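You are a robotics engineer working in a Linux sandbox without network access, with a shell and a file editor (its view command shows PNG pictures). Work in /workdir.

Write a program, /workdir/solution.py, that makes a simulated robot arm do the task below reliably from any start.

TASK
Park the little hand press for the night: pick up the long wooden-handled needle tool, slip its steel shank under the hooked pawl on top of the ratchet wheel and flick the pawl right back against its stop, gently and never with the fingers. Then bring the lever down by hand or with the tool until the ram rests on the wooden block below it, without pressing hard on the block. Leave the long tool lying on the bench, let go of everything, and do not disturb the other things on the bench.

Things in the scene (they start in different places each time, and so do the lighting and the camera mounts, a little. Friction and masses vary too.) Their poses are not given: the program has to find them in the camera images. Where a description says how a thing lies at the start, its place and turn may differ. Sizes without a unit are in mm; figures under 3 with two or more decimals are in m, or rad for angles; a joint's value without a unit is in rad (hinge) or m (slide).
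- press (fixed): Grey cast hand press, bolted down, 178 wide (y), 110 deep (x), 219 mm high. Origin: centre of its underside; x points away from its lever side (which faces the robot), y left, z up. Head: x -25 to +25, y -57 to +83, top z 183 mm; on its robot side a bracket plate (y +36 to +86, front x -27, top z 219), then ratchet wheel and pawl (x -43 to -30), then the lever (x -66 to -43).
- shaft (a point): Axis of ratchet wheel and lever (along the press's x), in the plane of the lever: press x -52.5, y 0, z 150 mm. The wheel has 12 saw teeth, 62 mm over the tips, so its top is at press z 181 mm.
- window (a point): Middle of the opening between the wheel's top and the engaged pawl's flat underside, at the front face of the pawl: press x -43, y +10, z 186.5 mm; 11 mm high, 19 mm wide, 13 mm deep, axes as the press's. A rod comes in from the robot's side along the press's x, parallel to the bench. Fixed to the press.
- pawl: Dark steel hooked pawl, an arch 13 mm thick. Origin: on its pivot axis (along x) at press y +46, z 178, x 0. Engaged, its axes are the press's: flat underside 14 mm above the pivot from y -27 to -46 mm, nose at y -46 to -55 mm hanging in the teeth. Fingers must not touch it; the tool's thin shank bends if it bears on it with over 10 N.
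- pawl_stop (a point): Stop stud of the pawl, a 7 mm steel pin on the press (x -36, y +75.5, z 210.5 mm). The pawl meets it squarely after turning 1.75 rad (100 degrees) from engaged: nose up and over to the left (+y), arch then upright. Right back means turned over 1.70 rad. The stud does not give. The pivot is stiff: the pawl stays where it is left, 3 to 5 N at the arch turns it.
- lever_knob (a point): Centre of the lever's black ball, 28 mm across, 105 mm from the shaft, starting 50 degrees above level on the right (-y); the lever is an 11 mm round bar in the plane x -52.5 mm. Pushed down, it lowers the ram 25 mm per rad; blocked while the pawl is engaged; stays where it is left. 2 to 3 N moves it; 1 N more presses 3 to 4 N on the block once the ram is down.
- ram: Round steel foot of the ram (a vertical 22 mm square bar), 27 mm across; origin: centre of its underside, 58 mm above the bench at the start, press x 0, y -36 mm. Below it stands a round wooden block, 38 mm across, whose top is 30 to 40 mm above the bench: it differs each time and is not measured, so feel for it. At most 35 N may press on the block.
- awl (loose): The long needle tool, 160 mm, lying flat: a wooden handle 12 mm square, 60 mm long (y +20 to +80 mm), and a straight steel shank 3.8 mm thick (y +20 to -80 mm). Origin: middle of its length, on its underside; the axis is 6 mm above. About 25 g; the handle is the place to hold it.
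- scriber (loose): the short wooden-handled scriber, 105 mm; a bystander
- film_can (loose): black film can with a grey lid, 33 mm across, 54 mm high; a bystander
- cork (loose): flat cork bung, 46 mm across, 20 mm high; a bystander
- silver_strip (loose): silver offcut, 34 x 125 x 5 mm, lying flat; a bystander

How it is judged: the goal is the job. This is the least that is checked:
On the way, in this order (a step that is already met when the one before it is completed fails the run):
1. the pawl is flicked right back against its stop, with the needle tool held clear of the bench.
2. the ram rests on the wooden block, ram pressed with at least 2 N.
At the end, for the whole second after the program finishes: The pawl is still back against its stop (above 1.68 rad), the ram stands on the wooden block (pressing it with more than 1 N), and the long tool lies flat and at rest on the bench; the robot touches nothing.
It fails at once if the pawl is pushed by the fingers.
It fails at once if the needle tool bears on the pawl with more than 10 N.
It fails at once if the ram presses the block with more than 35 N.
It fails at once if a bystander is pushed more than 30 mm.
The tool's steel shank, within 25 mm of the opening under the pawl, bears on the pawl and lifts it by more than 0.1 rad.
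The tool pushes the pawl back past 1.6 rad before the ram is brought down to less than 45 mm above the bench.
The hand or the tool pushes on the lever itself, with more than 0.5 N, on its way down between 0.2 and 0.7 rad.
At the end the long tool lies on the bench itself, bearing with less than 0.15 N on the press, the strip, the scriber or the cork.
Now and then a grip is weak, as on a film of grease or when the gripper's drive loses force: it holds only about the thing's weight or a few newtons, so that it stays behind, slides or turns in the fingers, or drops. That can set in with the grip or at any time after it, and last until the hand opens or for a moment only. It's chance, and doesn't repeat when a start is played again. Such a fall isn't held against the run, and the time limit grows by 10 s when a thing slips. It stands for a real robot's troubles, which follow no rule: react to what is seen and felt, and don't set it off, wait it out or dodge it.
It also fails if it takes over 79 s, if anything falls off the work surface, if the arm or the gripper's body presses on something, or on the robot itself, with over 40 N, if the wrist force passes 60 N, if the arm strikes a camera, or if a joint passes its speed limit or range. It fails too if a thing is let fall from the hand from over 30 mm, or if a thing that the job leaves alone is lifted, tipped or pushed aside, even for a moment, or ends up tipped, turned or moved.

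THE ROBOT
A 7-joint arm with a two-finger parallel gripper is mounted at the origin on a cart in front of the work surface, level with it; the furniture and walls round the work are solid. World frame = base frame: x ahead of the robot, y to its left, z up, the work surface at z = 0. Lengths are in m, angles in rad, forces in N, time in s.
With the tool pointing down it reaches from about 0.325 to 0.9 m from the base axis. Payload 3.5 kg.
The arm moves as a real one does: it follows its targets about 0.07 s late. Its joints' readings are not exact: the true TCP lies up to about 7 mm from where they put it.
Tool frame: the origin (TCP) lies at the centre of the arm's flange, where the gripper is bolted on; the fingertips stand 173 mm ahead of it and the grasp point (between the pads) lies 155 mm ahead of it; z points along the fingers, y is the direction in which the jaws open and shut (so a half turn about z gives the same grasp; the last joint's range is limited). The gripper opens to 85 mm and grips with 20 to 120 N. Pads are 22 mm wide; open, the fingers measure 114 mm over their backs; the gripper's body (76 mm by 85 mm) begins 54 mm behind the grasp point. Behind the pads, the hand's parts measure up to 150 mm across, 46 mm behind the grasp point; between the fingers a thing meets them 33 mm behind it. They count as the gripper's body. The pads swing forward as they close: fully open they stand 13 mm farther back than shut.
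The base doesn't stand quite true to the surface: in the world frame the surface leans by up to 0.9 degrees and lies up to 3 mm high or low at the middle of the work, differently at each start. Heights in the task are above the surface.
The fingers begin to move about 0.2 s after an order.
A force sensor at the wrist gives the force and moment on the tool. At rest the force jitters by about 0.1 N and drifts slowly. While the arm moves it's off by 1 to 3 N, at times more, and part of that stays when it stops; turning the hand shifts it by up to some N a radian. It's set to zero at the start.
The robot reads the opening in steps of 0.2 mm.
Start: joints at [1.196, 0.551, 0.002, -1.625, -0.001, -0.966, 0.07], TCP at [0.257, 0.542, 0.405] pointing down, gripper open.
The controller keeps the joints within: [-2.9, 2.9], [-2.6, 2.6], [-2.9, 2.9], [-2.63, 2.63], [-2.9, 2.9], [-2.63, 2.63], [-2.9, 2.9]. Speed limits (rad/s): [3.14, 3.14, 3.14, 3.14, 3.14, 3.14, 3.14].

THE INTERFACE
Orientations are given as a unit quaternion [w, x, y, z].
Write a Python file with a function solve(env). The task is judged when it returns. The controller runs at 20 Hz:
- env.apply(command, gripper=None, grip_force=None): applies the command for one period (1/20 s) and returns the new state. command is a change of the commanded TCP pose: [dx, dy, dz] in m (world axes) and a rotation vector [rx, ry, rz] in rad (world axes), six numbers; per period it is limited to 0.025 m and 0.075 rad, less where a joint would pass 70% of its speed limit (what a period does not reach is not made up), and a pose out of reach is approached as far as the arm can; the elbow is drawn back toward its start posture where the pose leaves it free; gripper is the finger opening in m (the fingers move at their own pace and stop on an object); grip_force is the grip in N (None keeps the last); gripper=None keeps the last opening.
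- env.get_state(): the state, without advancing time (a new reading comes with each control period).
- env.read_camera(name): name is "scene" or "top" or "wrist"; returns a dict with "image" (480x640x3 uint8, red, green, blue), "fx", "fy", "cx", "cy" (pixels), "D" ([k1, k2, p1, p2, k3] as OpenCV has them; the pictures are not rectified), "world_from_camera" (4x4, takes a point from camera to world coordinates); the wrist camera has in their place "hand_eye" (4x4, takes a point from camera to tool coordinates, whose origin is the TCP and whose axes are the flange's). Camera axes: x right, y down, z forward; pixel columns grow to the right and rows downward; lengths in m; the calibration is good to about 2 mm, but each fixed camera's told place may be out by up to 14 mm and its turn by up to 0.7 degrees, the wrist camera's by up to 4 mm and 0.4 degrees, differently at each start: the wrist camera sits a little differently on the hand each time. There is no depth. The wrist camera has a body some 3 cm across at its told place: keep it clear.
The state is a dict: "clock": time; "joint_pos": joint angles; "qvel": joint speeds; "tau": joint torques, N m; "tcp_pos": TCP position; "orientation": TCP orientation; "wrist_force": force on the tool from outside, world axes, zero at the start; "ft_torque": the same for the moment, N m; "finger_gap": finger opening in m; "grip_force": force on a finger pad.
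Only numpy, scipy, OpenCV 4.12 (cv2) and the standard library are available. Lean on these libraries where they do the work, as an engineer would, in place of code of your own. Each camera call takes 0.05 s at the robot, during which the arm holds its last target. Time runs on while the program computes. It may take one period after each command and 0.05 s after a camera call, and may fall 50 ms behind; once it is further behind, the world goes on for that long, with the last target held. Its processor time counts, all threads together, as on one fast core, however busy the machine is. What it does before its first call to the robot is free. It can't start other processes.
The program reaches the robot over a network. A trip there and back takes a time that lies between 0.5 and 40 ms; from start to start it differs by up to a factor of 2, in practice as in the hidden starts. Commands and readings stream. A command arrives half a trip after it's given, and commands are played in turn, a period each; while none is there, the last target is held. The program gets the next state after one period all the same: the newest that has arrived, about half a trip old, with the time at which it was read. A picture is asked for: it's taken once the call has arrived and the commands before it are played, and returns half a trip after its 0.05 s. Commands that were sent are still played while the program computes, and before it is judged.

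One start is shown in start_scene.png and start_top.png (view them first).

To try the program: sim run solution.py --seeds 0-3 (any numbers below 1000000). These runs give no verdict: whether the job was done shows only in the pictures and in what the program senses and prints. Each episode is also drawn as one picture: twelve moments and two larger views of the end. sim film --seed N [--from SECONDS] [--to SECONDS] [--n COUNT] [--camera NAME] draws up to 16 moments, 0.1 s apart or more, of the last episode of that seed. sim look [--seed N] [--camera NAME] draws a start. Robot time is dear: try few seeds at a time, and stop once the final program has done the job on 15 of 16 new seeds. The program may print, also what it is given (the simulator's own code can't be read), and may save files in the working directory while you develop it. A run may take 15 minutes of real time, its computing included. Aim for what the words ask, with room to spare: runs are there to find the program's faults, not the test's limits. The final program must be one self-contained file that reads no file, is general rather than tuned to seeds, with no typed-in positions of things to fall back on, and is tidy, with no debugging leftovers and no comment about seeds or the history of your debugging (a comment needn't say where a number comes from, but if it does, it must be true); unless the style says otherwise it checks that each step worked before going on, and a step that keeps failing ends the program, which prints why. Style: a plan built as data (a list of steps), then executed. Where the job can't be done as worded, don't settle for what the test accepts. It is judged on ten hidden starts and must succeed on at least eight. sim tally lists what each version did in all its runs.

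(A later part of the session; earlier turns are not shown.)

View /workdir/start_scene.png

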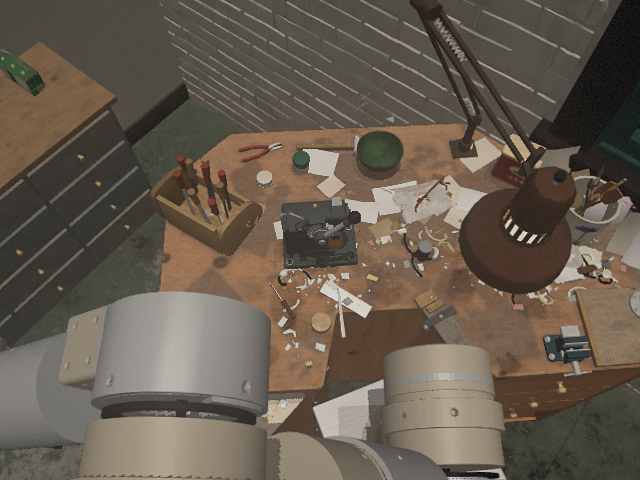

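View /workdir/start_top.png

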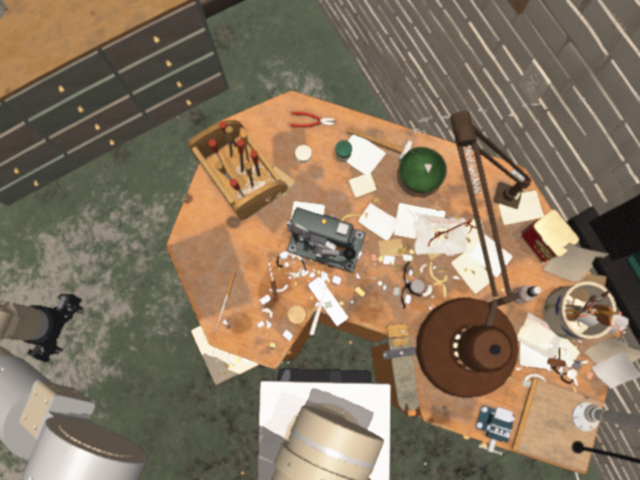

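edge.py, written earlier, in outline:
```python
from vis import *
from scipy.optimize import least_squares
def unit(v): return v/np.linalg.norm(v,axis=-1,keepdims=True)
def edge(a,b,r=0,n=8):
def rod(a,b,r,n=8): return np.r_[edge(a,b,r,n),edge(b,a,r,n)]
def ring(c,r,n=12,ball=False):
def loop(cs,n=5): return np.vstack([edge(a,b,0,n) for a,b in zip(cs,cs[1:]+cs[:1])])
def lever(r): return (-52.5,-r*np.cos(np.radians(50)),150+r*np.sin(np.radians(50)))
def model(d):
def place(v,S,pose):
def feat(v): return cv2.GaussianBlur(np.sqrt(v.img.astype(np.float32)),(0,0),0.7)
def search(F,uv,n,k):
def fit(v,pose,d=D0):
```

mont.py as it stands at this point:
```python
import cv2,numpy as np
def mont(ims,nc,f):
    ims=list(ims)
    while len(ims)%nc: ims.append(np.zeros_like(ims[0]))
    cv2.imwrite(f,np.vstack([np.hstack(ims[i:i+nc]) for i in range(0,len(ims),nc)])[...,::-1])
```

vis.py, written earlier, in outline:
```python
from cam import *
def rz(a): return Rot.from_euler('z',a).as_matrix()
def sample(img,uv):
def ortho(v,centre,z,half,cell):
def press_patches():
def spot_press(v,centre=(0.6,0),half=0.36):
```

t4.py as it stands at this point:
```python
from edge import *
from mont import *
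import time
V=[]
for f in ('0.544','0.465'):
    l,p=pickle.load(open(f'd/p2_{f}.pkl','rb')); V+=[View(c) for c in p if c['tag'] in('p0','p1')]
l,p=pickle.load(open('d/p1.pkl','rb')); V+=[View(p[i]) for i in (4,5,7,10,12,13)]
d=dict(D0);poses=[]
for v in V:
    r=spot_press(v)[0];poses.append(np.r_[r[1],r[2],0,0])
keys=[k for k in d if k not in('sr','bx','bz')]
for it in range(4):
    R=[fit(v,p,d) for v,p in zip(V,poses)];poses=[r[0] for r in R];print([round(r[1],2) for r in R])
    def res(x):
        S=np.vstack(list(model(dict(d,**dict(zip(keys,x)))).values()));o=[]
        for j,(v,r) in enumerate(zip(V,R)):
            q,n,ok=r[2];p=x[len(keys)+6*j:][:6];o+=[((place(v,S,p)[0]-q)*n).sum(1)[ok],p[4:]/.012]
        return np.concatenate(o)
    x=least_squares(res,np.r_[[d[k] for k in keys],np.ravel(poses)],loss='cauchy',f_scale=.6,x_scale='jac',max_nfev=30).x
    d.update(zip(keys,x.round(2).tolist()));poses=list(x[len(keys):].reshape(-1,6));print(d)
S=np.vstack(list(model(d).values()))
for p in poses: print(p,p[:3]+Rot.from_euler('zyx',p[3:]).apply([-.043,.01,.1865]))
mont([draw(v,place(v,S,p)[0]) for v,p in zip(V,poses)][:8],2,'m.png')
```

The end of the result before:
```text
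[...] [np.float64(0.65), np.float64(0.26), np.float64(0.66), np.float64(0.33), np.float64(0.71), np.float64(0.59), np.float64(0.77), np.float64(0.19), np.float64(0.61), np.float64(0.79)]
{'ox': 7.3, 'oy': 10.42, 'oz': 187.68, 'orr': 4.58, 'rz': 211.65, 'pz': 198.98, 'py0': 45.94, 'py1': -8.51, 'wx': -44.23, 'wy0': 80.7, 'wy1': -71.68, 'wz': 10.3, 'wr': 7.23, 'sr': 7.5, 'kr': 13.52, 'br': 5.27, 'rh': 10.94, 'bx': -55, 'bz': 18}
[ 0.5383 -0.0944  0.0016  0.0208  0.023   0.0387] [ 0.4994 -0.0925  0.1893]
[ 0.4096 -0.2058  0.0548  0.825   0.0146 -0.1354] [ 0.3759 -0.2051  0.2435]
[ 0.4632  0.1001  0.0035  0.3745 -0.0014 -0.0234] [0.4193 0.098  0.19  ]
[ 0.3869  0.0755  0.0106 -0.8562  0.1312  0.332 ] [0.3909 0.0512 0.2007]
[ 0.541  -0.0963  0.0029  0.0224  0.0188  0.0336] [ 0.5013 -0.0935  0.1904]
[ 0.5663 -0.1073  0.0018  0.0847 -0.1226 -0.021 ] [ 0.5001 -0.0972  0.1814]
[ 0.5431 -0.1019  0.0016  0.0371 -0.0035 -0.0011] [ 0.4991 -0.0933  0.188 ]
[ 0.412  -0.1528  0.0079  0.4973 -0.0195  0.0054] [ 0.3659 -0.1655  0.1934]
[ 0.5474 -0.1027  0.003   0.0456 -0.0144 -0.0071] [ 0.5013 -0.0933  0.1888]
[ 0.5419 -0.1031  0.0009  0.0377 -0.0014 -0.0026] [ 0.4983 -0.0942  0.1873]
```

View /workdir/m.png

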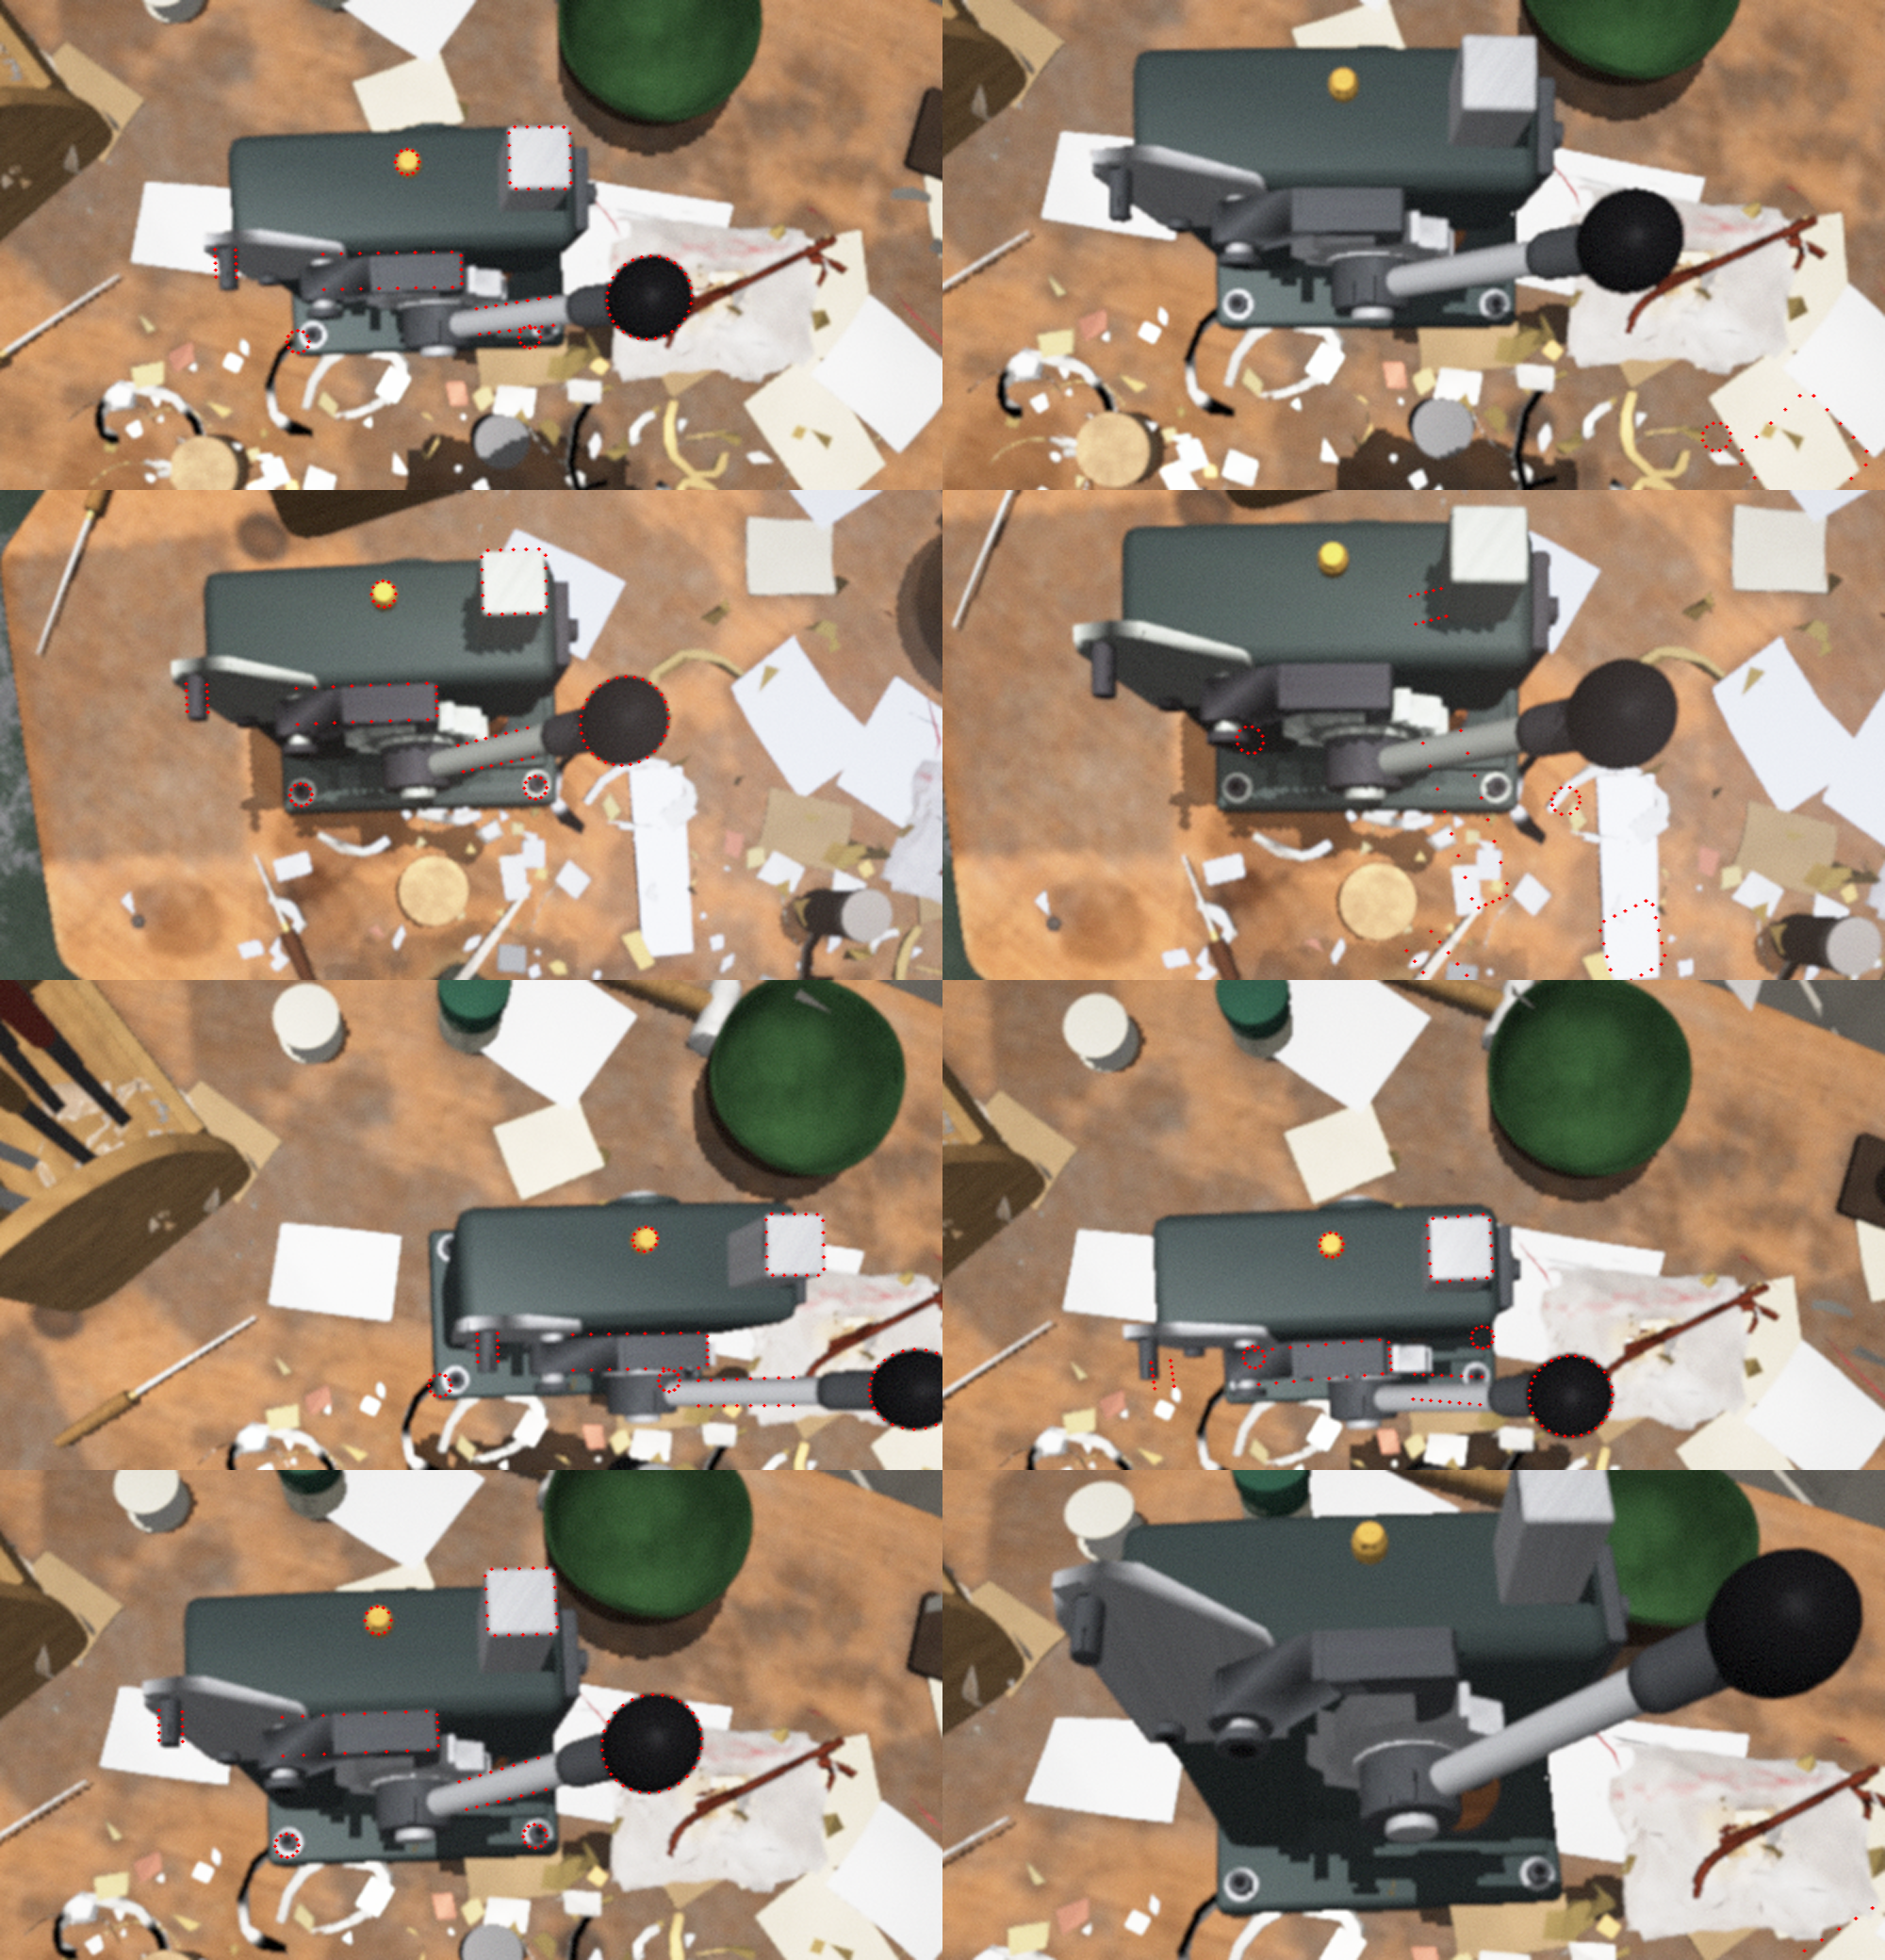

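```bash
cd /workdir; cat >> edge.py <<'E'

D0=dict(ox=6.5,oy=10.4,oz=189,orr=4.6,rz=212,pz=198.5,py1=-8.5,wx=-44,wy0=78,wy1=-71,wz=20,wr=8.5,kr=13.7,br=5.3,rh=11,hy=82,hx=24,hz=181,sr=3.5,lv=50.,sl=7.)
def sg(S,s): return np.c_[S,np.full(len(S),s)]
def model(d):
    g=lambda k:d[k]
    h=g('rh');a=np.radians(g('lv'));lever=lambda r:(-52.5,-r*np.cos(a),150+r*np.sin(a))
    return dict(oiler=sg(ring((g('ox'),g('oy'),g('oz')),g('orr'),12,True),1),knob=sg(ring(lever(105),g('kr'),32,True),-1),
      ram=sg(loop([(x,y-36,g('rz')) for x,y in((-h,-h),(h,-h),(h,h),(-h,h))]),1),
      bar=sg(rod(lever(25),lever(66),g('br')),0),
      pawl=sg(np.vstack([edge((-43,24,g('pz')),(-43,-7,g('pz'))),edge((-30,24,g('pz')),(-30,-7,g('pz'))),edge((-43,g('py1'),g('pz')),(-30,g('py1'),g('pz')),0,5)]),0),
      stud=sg(rod((-42,75.5,210.5),(-30,75.5,210.5),g('sr'),5),0),
      head=sg(np.r_[edge((g('hx'),-15,g('hz')),(g('hx'),75,g('hz')),0,10),edge((18,g('hy'),g('hz')),(-5,g('hy'),g('hz')),0,8)],-1),
      w=sg(np.r_[ring((g('wx'),g('wy0'),g('wz')),g('wr')),ring((g('wx'),g('wy1'),g('wz')),g('wr'))],1))
def place(v,S,pose):
    R=Rot.from_euler('ZYX',pose[3:]).as_matrix();P=S[:,:3]*MM@R.T+pose[:3];T=S[:,3:6]@R.T
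    out=unit(np.cross(P-v.C,T));P=P+S[:,6:7]*MM*out
    uv=v.proj(P);t=unit(v.proj(P+T*1e-4)-uv);return uv,t[:,::-1]*(-1,1)
def search(F,uv,n,k,pol):
    s=np.arange(-k-.5,k+.51,.25);pr=sample(F,uv[:,None]+s[None,:,None]*n[:,None])
    df=pr[:,:-4]-pr[:,4:];g=np.linalg.norm(df,axis=-1)*(df.sum(-1)*pol[:,None]>=0);s=s[2:-2]
    i=(np.sqrt(g)*np.exp(-.5*(s/k)**2)).argmax(1)
    m=g[np.arange(len(i)),i]; w=np.maximum(g-0.6*m[:,None],0)*(abs(s-s[i][:,None])<1.6)
    d=(w*s).sum(1)/(w.sum(1)+1e-9)
    ok=(m>0.2)&(abs(s[i])<k)&(uv>k+1).all(1)&(uv<np.array([639,479])-k-1).all(1)
    return uv+d[:,None]*n,ok
def soft(r,c): return np.sign(r)*c*np.sqrt(np.log1p((r/c)**2))
def fit(v,pose,d=D0,F=None):
    M=model(d);F=feat(v);allS=np.vstack(list(M.values()));bold=np.vstack([M[k] for k in('oiler','knob','ram','head')])
    p0=pose.copy();p0[4:]=0;sig=np.array([.02,.02,.01,.2,.006,.006])
    for S,k in((bold,14),(bold,7),(allS,7),(allS,4),(allS,3)):
        uv,n=place(v,S,pose);q,ok=search(F,uv,n,k,S[:,7])
        res=lambda p:((place(v,S[ok],p)[0]-q[ok])*n[ok]).sum(1)
        pose=least_squares(lambda p:np.r_[soft(res(p),k/4),(p-p0)/sig*k/3],pose,x_scale=sig,max_nfev=10,xtol=1e-4,ftol=1e-3).x
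    return pose,(abs(res(pose))<1).sum()/len(S),(q,n,ok)
E
cat > t4.py <<'E'
from edge import *
from mont import *
import time
V=[];poses=[]
for f,o in (('0.544',(0.544,-0.102,0,0.035,0,0)),('0.465',(0.463,0.101,0,0.37,0,0))):
    l,p=pickle.load(open(f'd/p2_{f}.pkl','rb')); V+=[View(c) for c in p if c['tag'] in('p0','p1')];poses+=[np.array(o)]*2
l,p=pickle.load(open('d/p1.pkl','rb')); V+=[View(p[i]) for i in (4,5,7,10,12,13,6,8)];poses+=[poses[0]]*8
d=dict(D0)
keys=[k for k in d if k not in ('lv',)]
for it in range(4):
    t=time.time();R=[fit(v,p,d) for v,p in zip(V,poses)];poses=[r[0] for r in R];print(np.array([r[1] for r in R]).round(2),(time.time()-t)/len(V))
    def res(x):
        S=np.vstack(list(model(dict(d,**dict(zip(keys,x)))).values()));o=[]
        for j,(v,r) in enumerate(zip(V,R)):
            q,n,ok=r[2];p=x[len(keys)+6*j:][:6];o+=[soft(((place(v,S,p)[0]-q)*n).sum(1)[ok],.6),p[4:]/.006]
        return np.concatenate(o+[(x[:len(keys)]-[D0[k] for k in keys])/3])
    x=least_squares(res,np.r_[[d[k] for k in keys],np.ravel(poses)],x_scale='jac',max_nfev=30).x
    d.update(zip(keys,x.round(2).tolist()));poses=list(x[len(keys):].reshape(-1,6));print(d)
S=np.vstack(list(model(d).values()))
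for p in poses: print(p,p[:3]+Rot.from_euler('ZYX',p[3:]).apply([-.043,.01,.1865]))
mont([draw(v,place(v,S,p)[0]) for v,p in zip(V,poses)][:8],2,'m.png')
E
python3 t4.py
```

View /workdir/m.png

```text
[0.84 0.85 0.78 0.8  0.7  0.76 0.84 0.7  0.61 0.81 0.7  0.73] 0.03393073876698812
{'ox': 7.49, 'oy': 10.22, 'oz': 187.31, 'orr': 4.6, 'rz': 211.72, 'pz': 199.38, 'py1': -8.55, 'wx': -42.91, 'wy0': 77.04, 'wy1': -73.07, 'wz': 17.73, 'wr': 9.22, 'kr': 13.58, 'br': 5.35, 'rh': 10.87, 'hy': 82.1, 'hx': 23.86, 'hz': 178.64, 'sr': 3.38, 'lv': 50.0, 'sl': 7.0}
[0.9  0.95 0.87 0.9  0.79 0.84 0.95 0.82 0.75 0.95 0.73 0.88] 0.028721710046132404
{'ox': 7.61, 'oy': 10.21, 'oz': 187.16, 'orr': 4.58, 'rz': 211.71, 'pz': 199.43, 'py1': -8.48, 'wx': -42.88, 'wy0': 77.04, 'wy1': -73.08, 'wz': 17.73, 'wr': 9.25, 'kr': 13.57, 'br': 5.35, 'rh': 10.87, 'hy': 82.19, 'hx': 23.96, 'hz': 178.34, 'sr': 3.35, 'lv': 50.0, 'sl': 7.0}
[0.91 0.97 0.87 0.91 0.79 0.85 0.96 0.82 0.75 0.96 0.73 0.88] 0.028830409049987793
{'ox': 7.66, 'oy': 10.21, 'oz': 187.1, 'orr': 4.58, 'rz': 211.72, 'pz': 199.45, 'py1': -8.45, 'wx': -42.87, 'wy0': 77.04, 'wy1': -73.09, 'wz': 17.7, 'wr': 9.25, 'kr': 13.57, 'br': 5.35, 'rh': 10.87, 'hy': 82.2, 'hx': 23.96, 'hz': 178.33, 'sr': 3.35, 'lv': 50.0, 'sl': 7.0}
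[0.9  0.97 0.86 0.9  0.8  0.84 0.96 0.82 0.76 0.96 0.73 0.88] 0.028161863485972088
{'ox': 7.66, 'oy': 10.21, 'oz': 187.11, 'orr': 4.57, 'rz': 211.71, 'pz': 199.45, 'py1': -8.45, 'wx': -42.88, 'wy0': 77.04, 'wy1': -73.08, 'wz': 17.74, 'wr': 9.25, 'kr': 13.57, 'br': 5.35, 'rh': 10.87, 'hy': 82.19, 'hx': 23.96, 'hz': 178.35, 'sr': 3.35, 'lv': 50.0, 'sl': 7.0}
[ 0.5422 -0.1012  0.0017  0.035   0.0004  0.004 ] [ 0.499  -0.0934  0.1882]
[ 0.5427 -0.1009  0.0021  0.0357  0.0002  0.0043] [ 0.4994 -0.0933  0.1887]
[ 0.4626  0.1018  0.003   0.3816  0.0057 -0.014 ] [0.419  0.0979 0.1896]
[ 0.4629  0.1022  0.0038  0.3823  0.0045 -0.0143] [0.4191 0.0983 0.1903]
[ 0.5441 -0.1023  0.0022  0.0333  0.0014  0.0029] [ 0.5011 -0.0942  0.1888]
[ 0.5422 -0.1024  0.002   0.0312  0.0006  0.0023] [ 0.499  -0.0941  0.1886]
[ 0.5424 -0.1011  0.0016  0.0358  0.      0.0025] [ 0.4991 -0.0932  0.1881]
[ 0.5425 -0.1004  0.0015  0.034   0.0002  0.0004] [ 0.4992 -0.0919  0.188 ]
[ 0.5446 -0.1005  0.004   0.0366 -0.0016 -0.0006] [ 0.5009 -0.092   0.1904]
[ 0.5414 -0.1024  0.0007  0.0354  0.002   0.001 ] [ 0.4984 -0.0941  0.1873]
[ 0.5429 -0.102   0.0026  0.0302  0.001   0.0048] [ 0.4999 -0.0942  0.1892]
[ 0.542  -0.101   0.002   0.0338  0.0008  0.0017] [ 0.4989 -0.0928  0.1886]
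```

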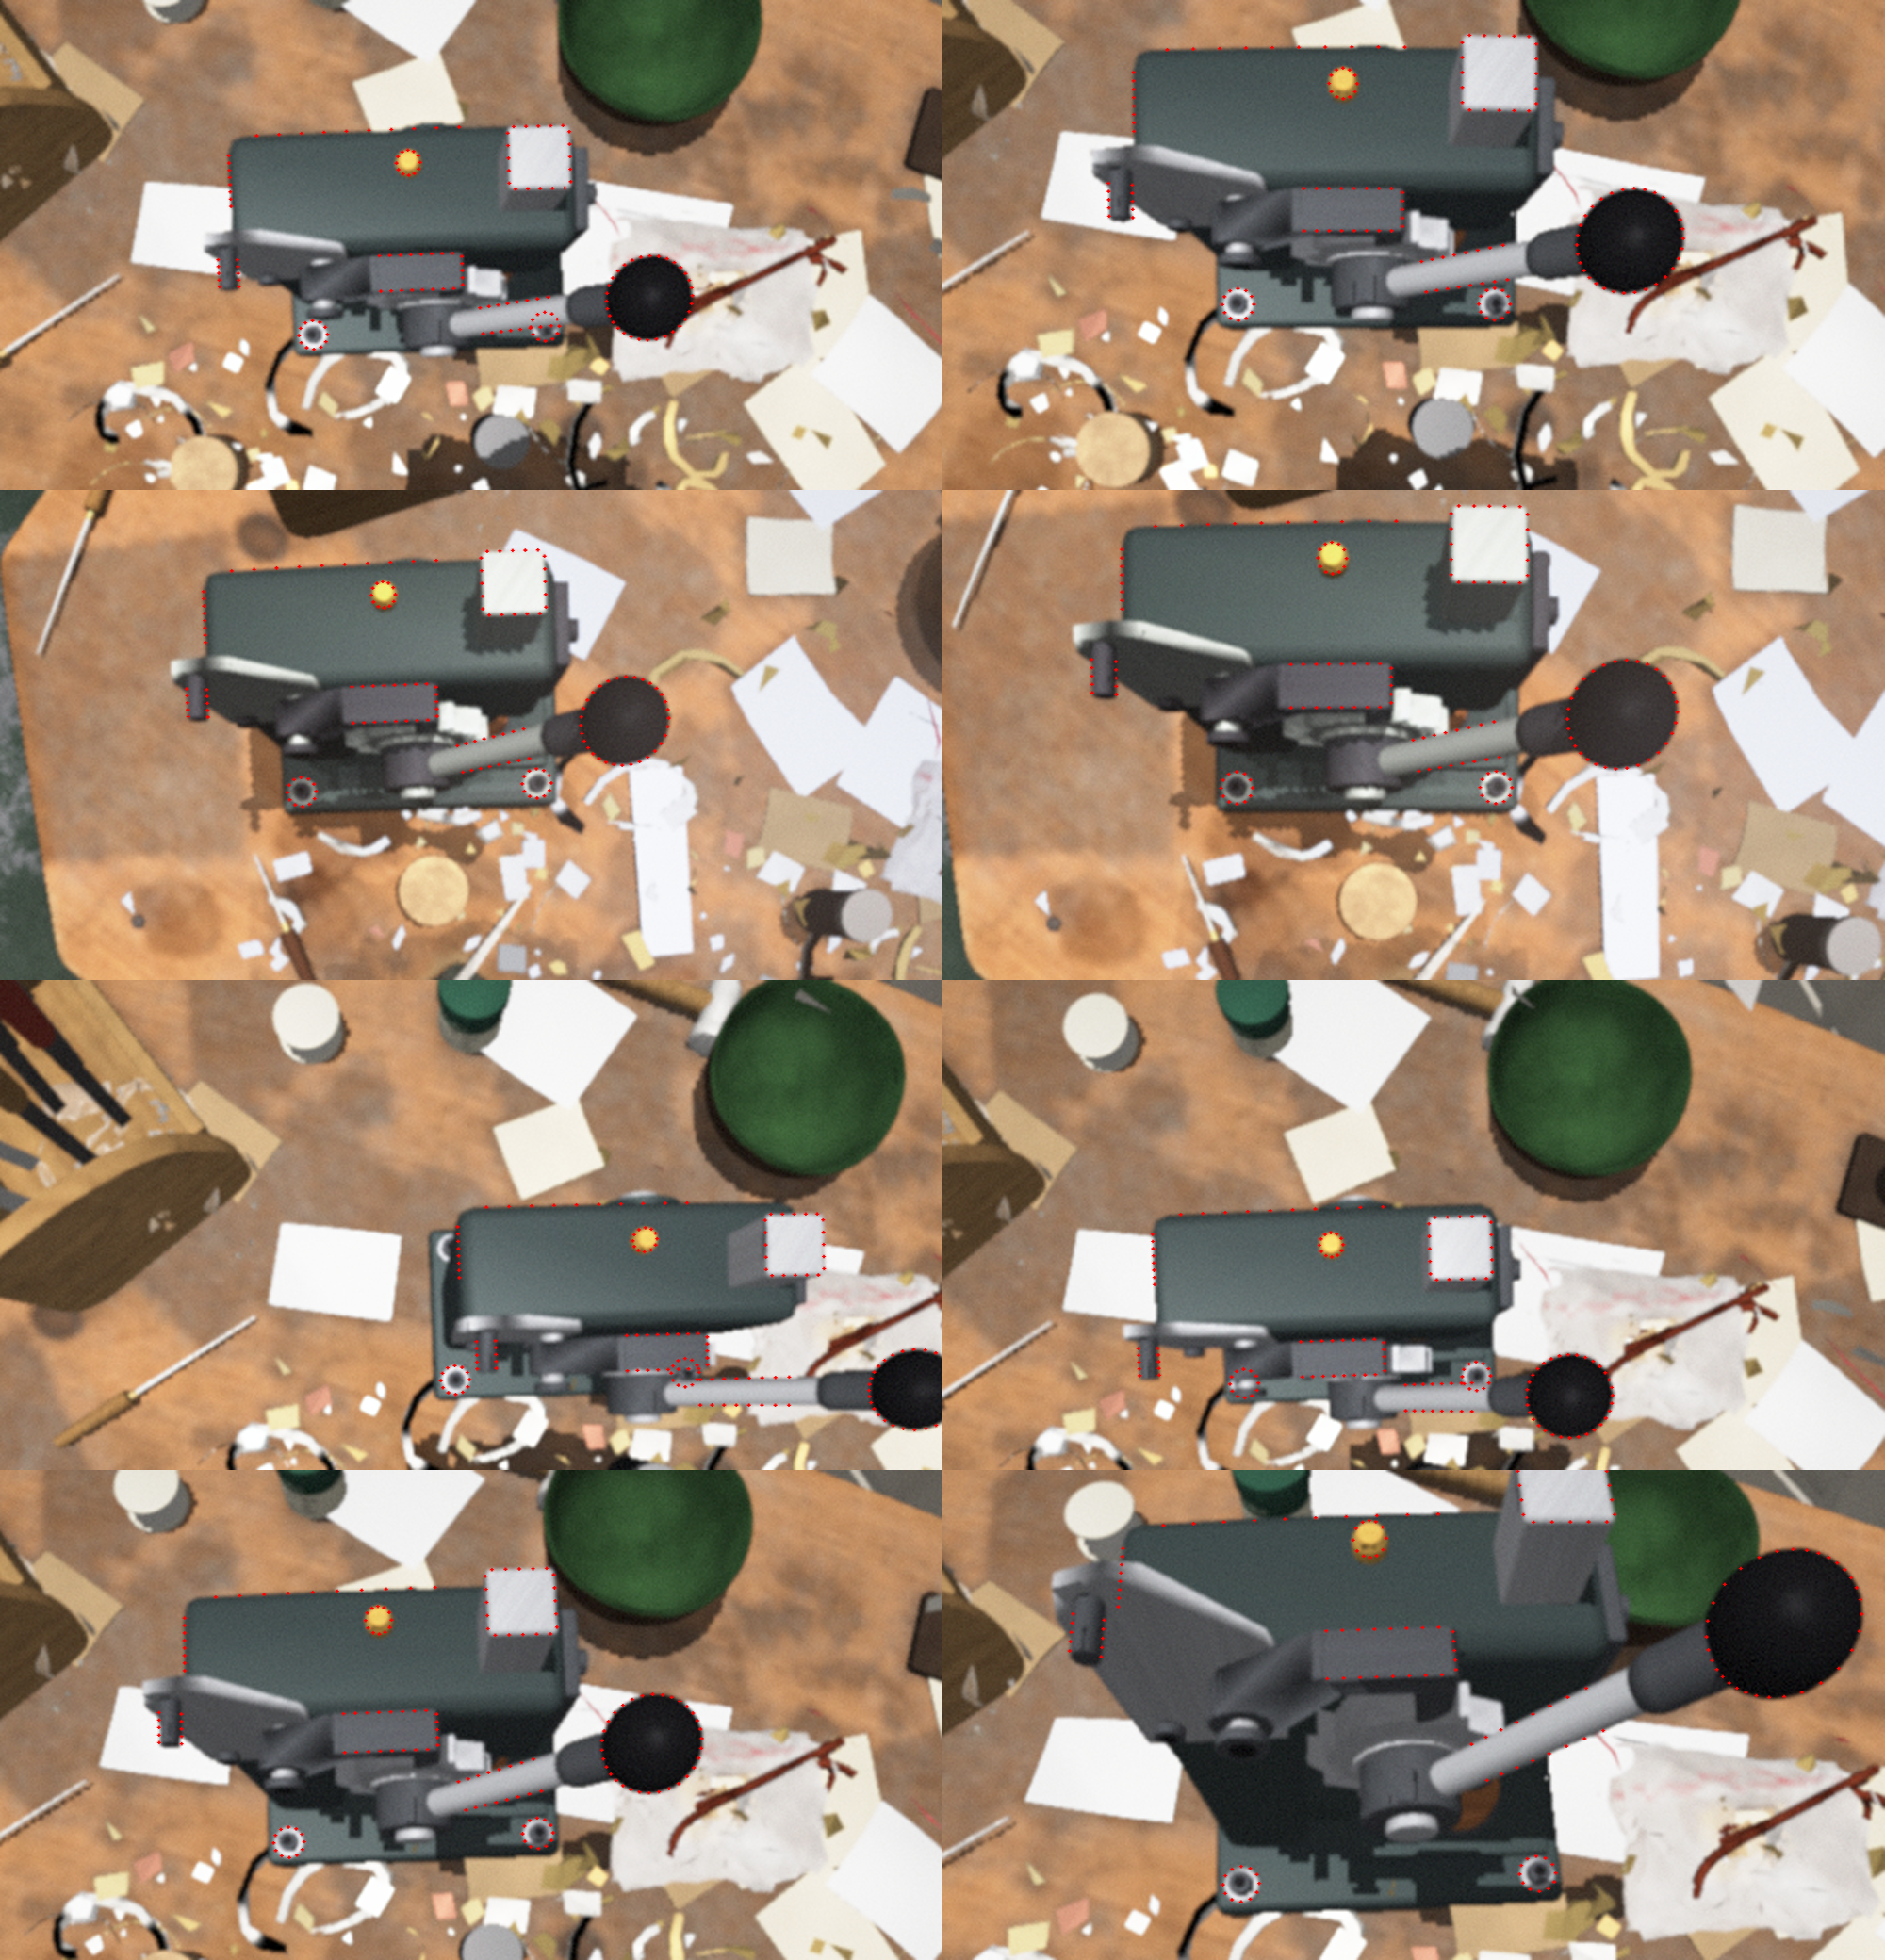

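```bash
cd /workdir; cat > t5.py <<'E'
from vis import *
from mont import *
ims=[]
for f in ('0.544','0.465'):
    l,p=pickle.load(open(f'd/p2_{f}.pkl','rb'))
    for c in p:
        if c['tag'] in('h1','closed','c0','c2'):
            ims.append(cv2.resize(c['image'][10:420,275:335],None,fx=4,fy=4,interpolation=cv2.INTER_CUBIC))
        if c['tag']=='closed':
            v=View(c);im,G=ortho(v,(v.C+0)[:2],0.006,0.1,0.001); print(c['hand_eye'],c['fx'],c['cx'],c['cy'],c['D'])
mont(ims,8,'m.png')
E
python3 t5.py
```

View /workdir/m.png

```text
[[-0.0012 -0.9621 -0.2728  0.0688]
 [ 1.     -0.0008 -0.0014  0.0083]
 [ 0.0012 -0.2728  0.9621  0.0302]
 [ 0.      0.      0.      1.    ]] 350.12383750316644 324.46852841524765 239.85069801178926 [-0.0699  0.      0.      0.      0.    ]
[[-0.0012 -0.9621 -0.2728  0.0688]
 [ 1.     -0.0008 -0.0014  0.0083]
 [ 0.0012 -0.2728  0.9621  0.0301]
 [ 0.      0.      0.      1.    ]] 350.12383750316644 324.46852841524765 239.85069801178926 [-0.0699  0.      0.      0.      0.    ]
```

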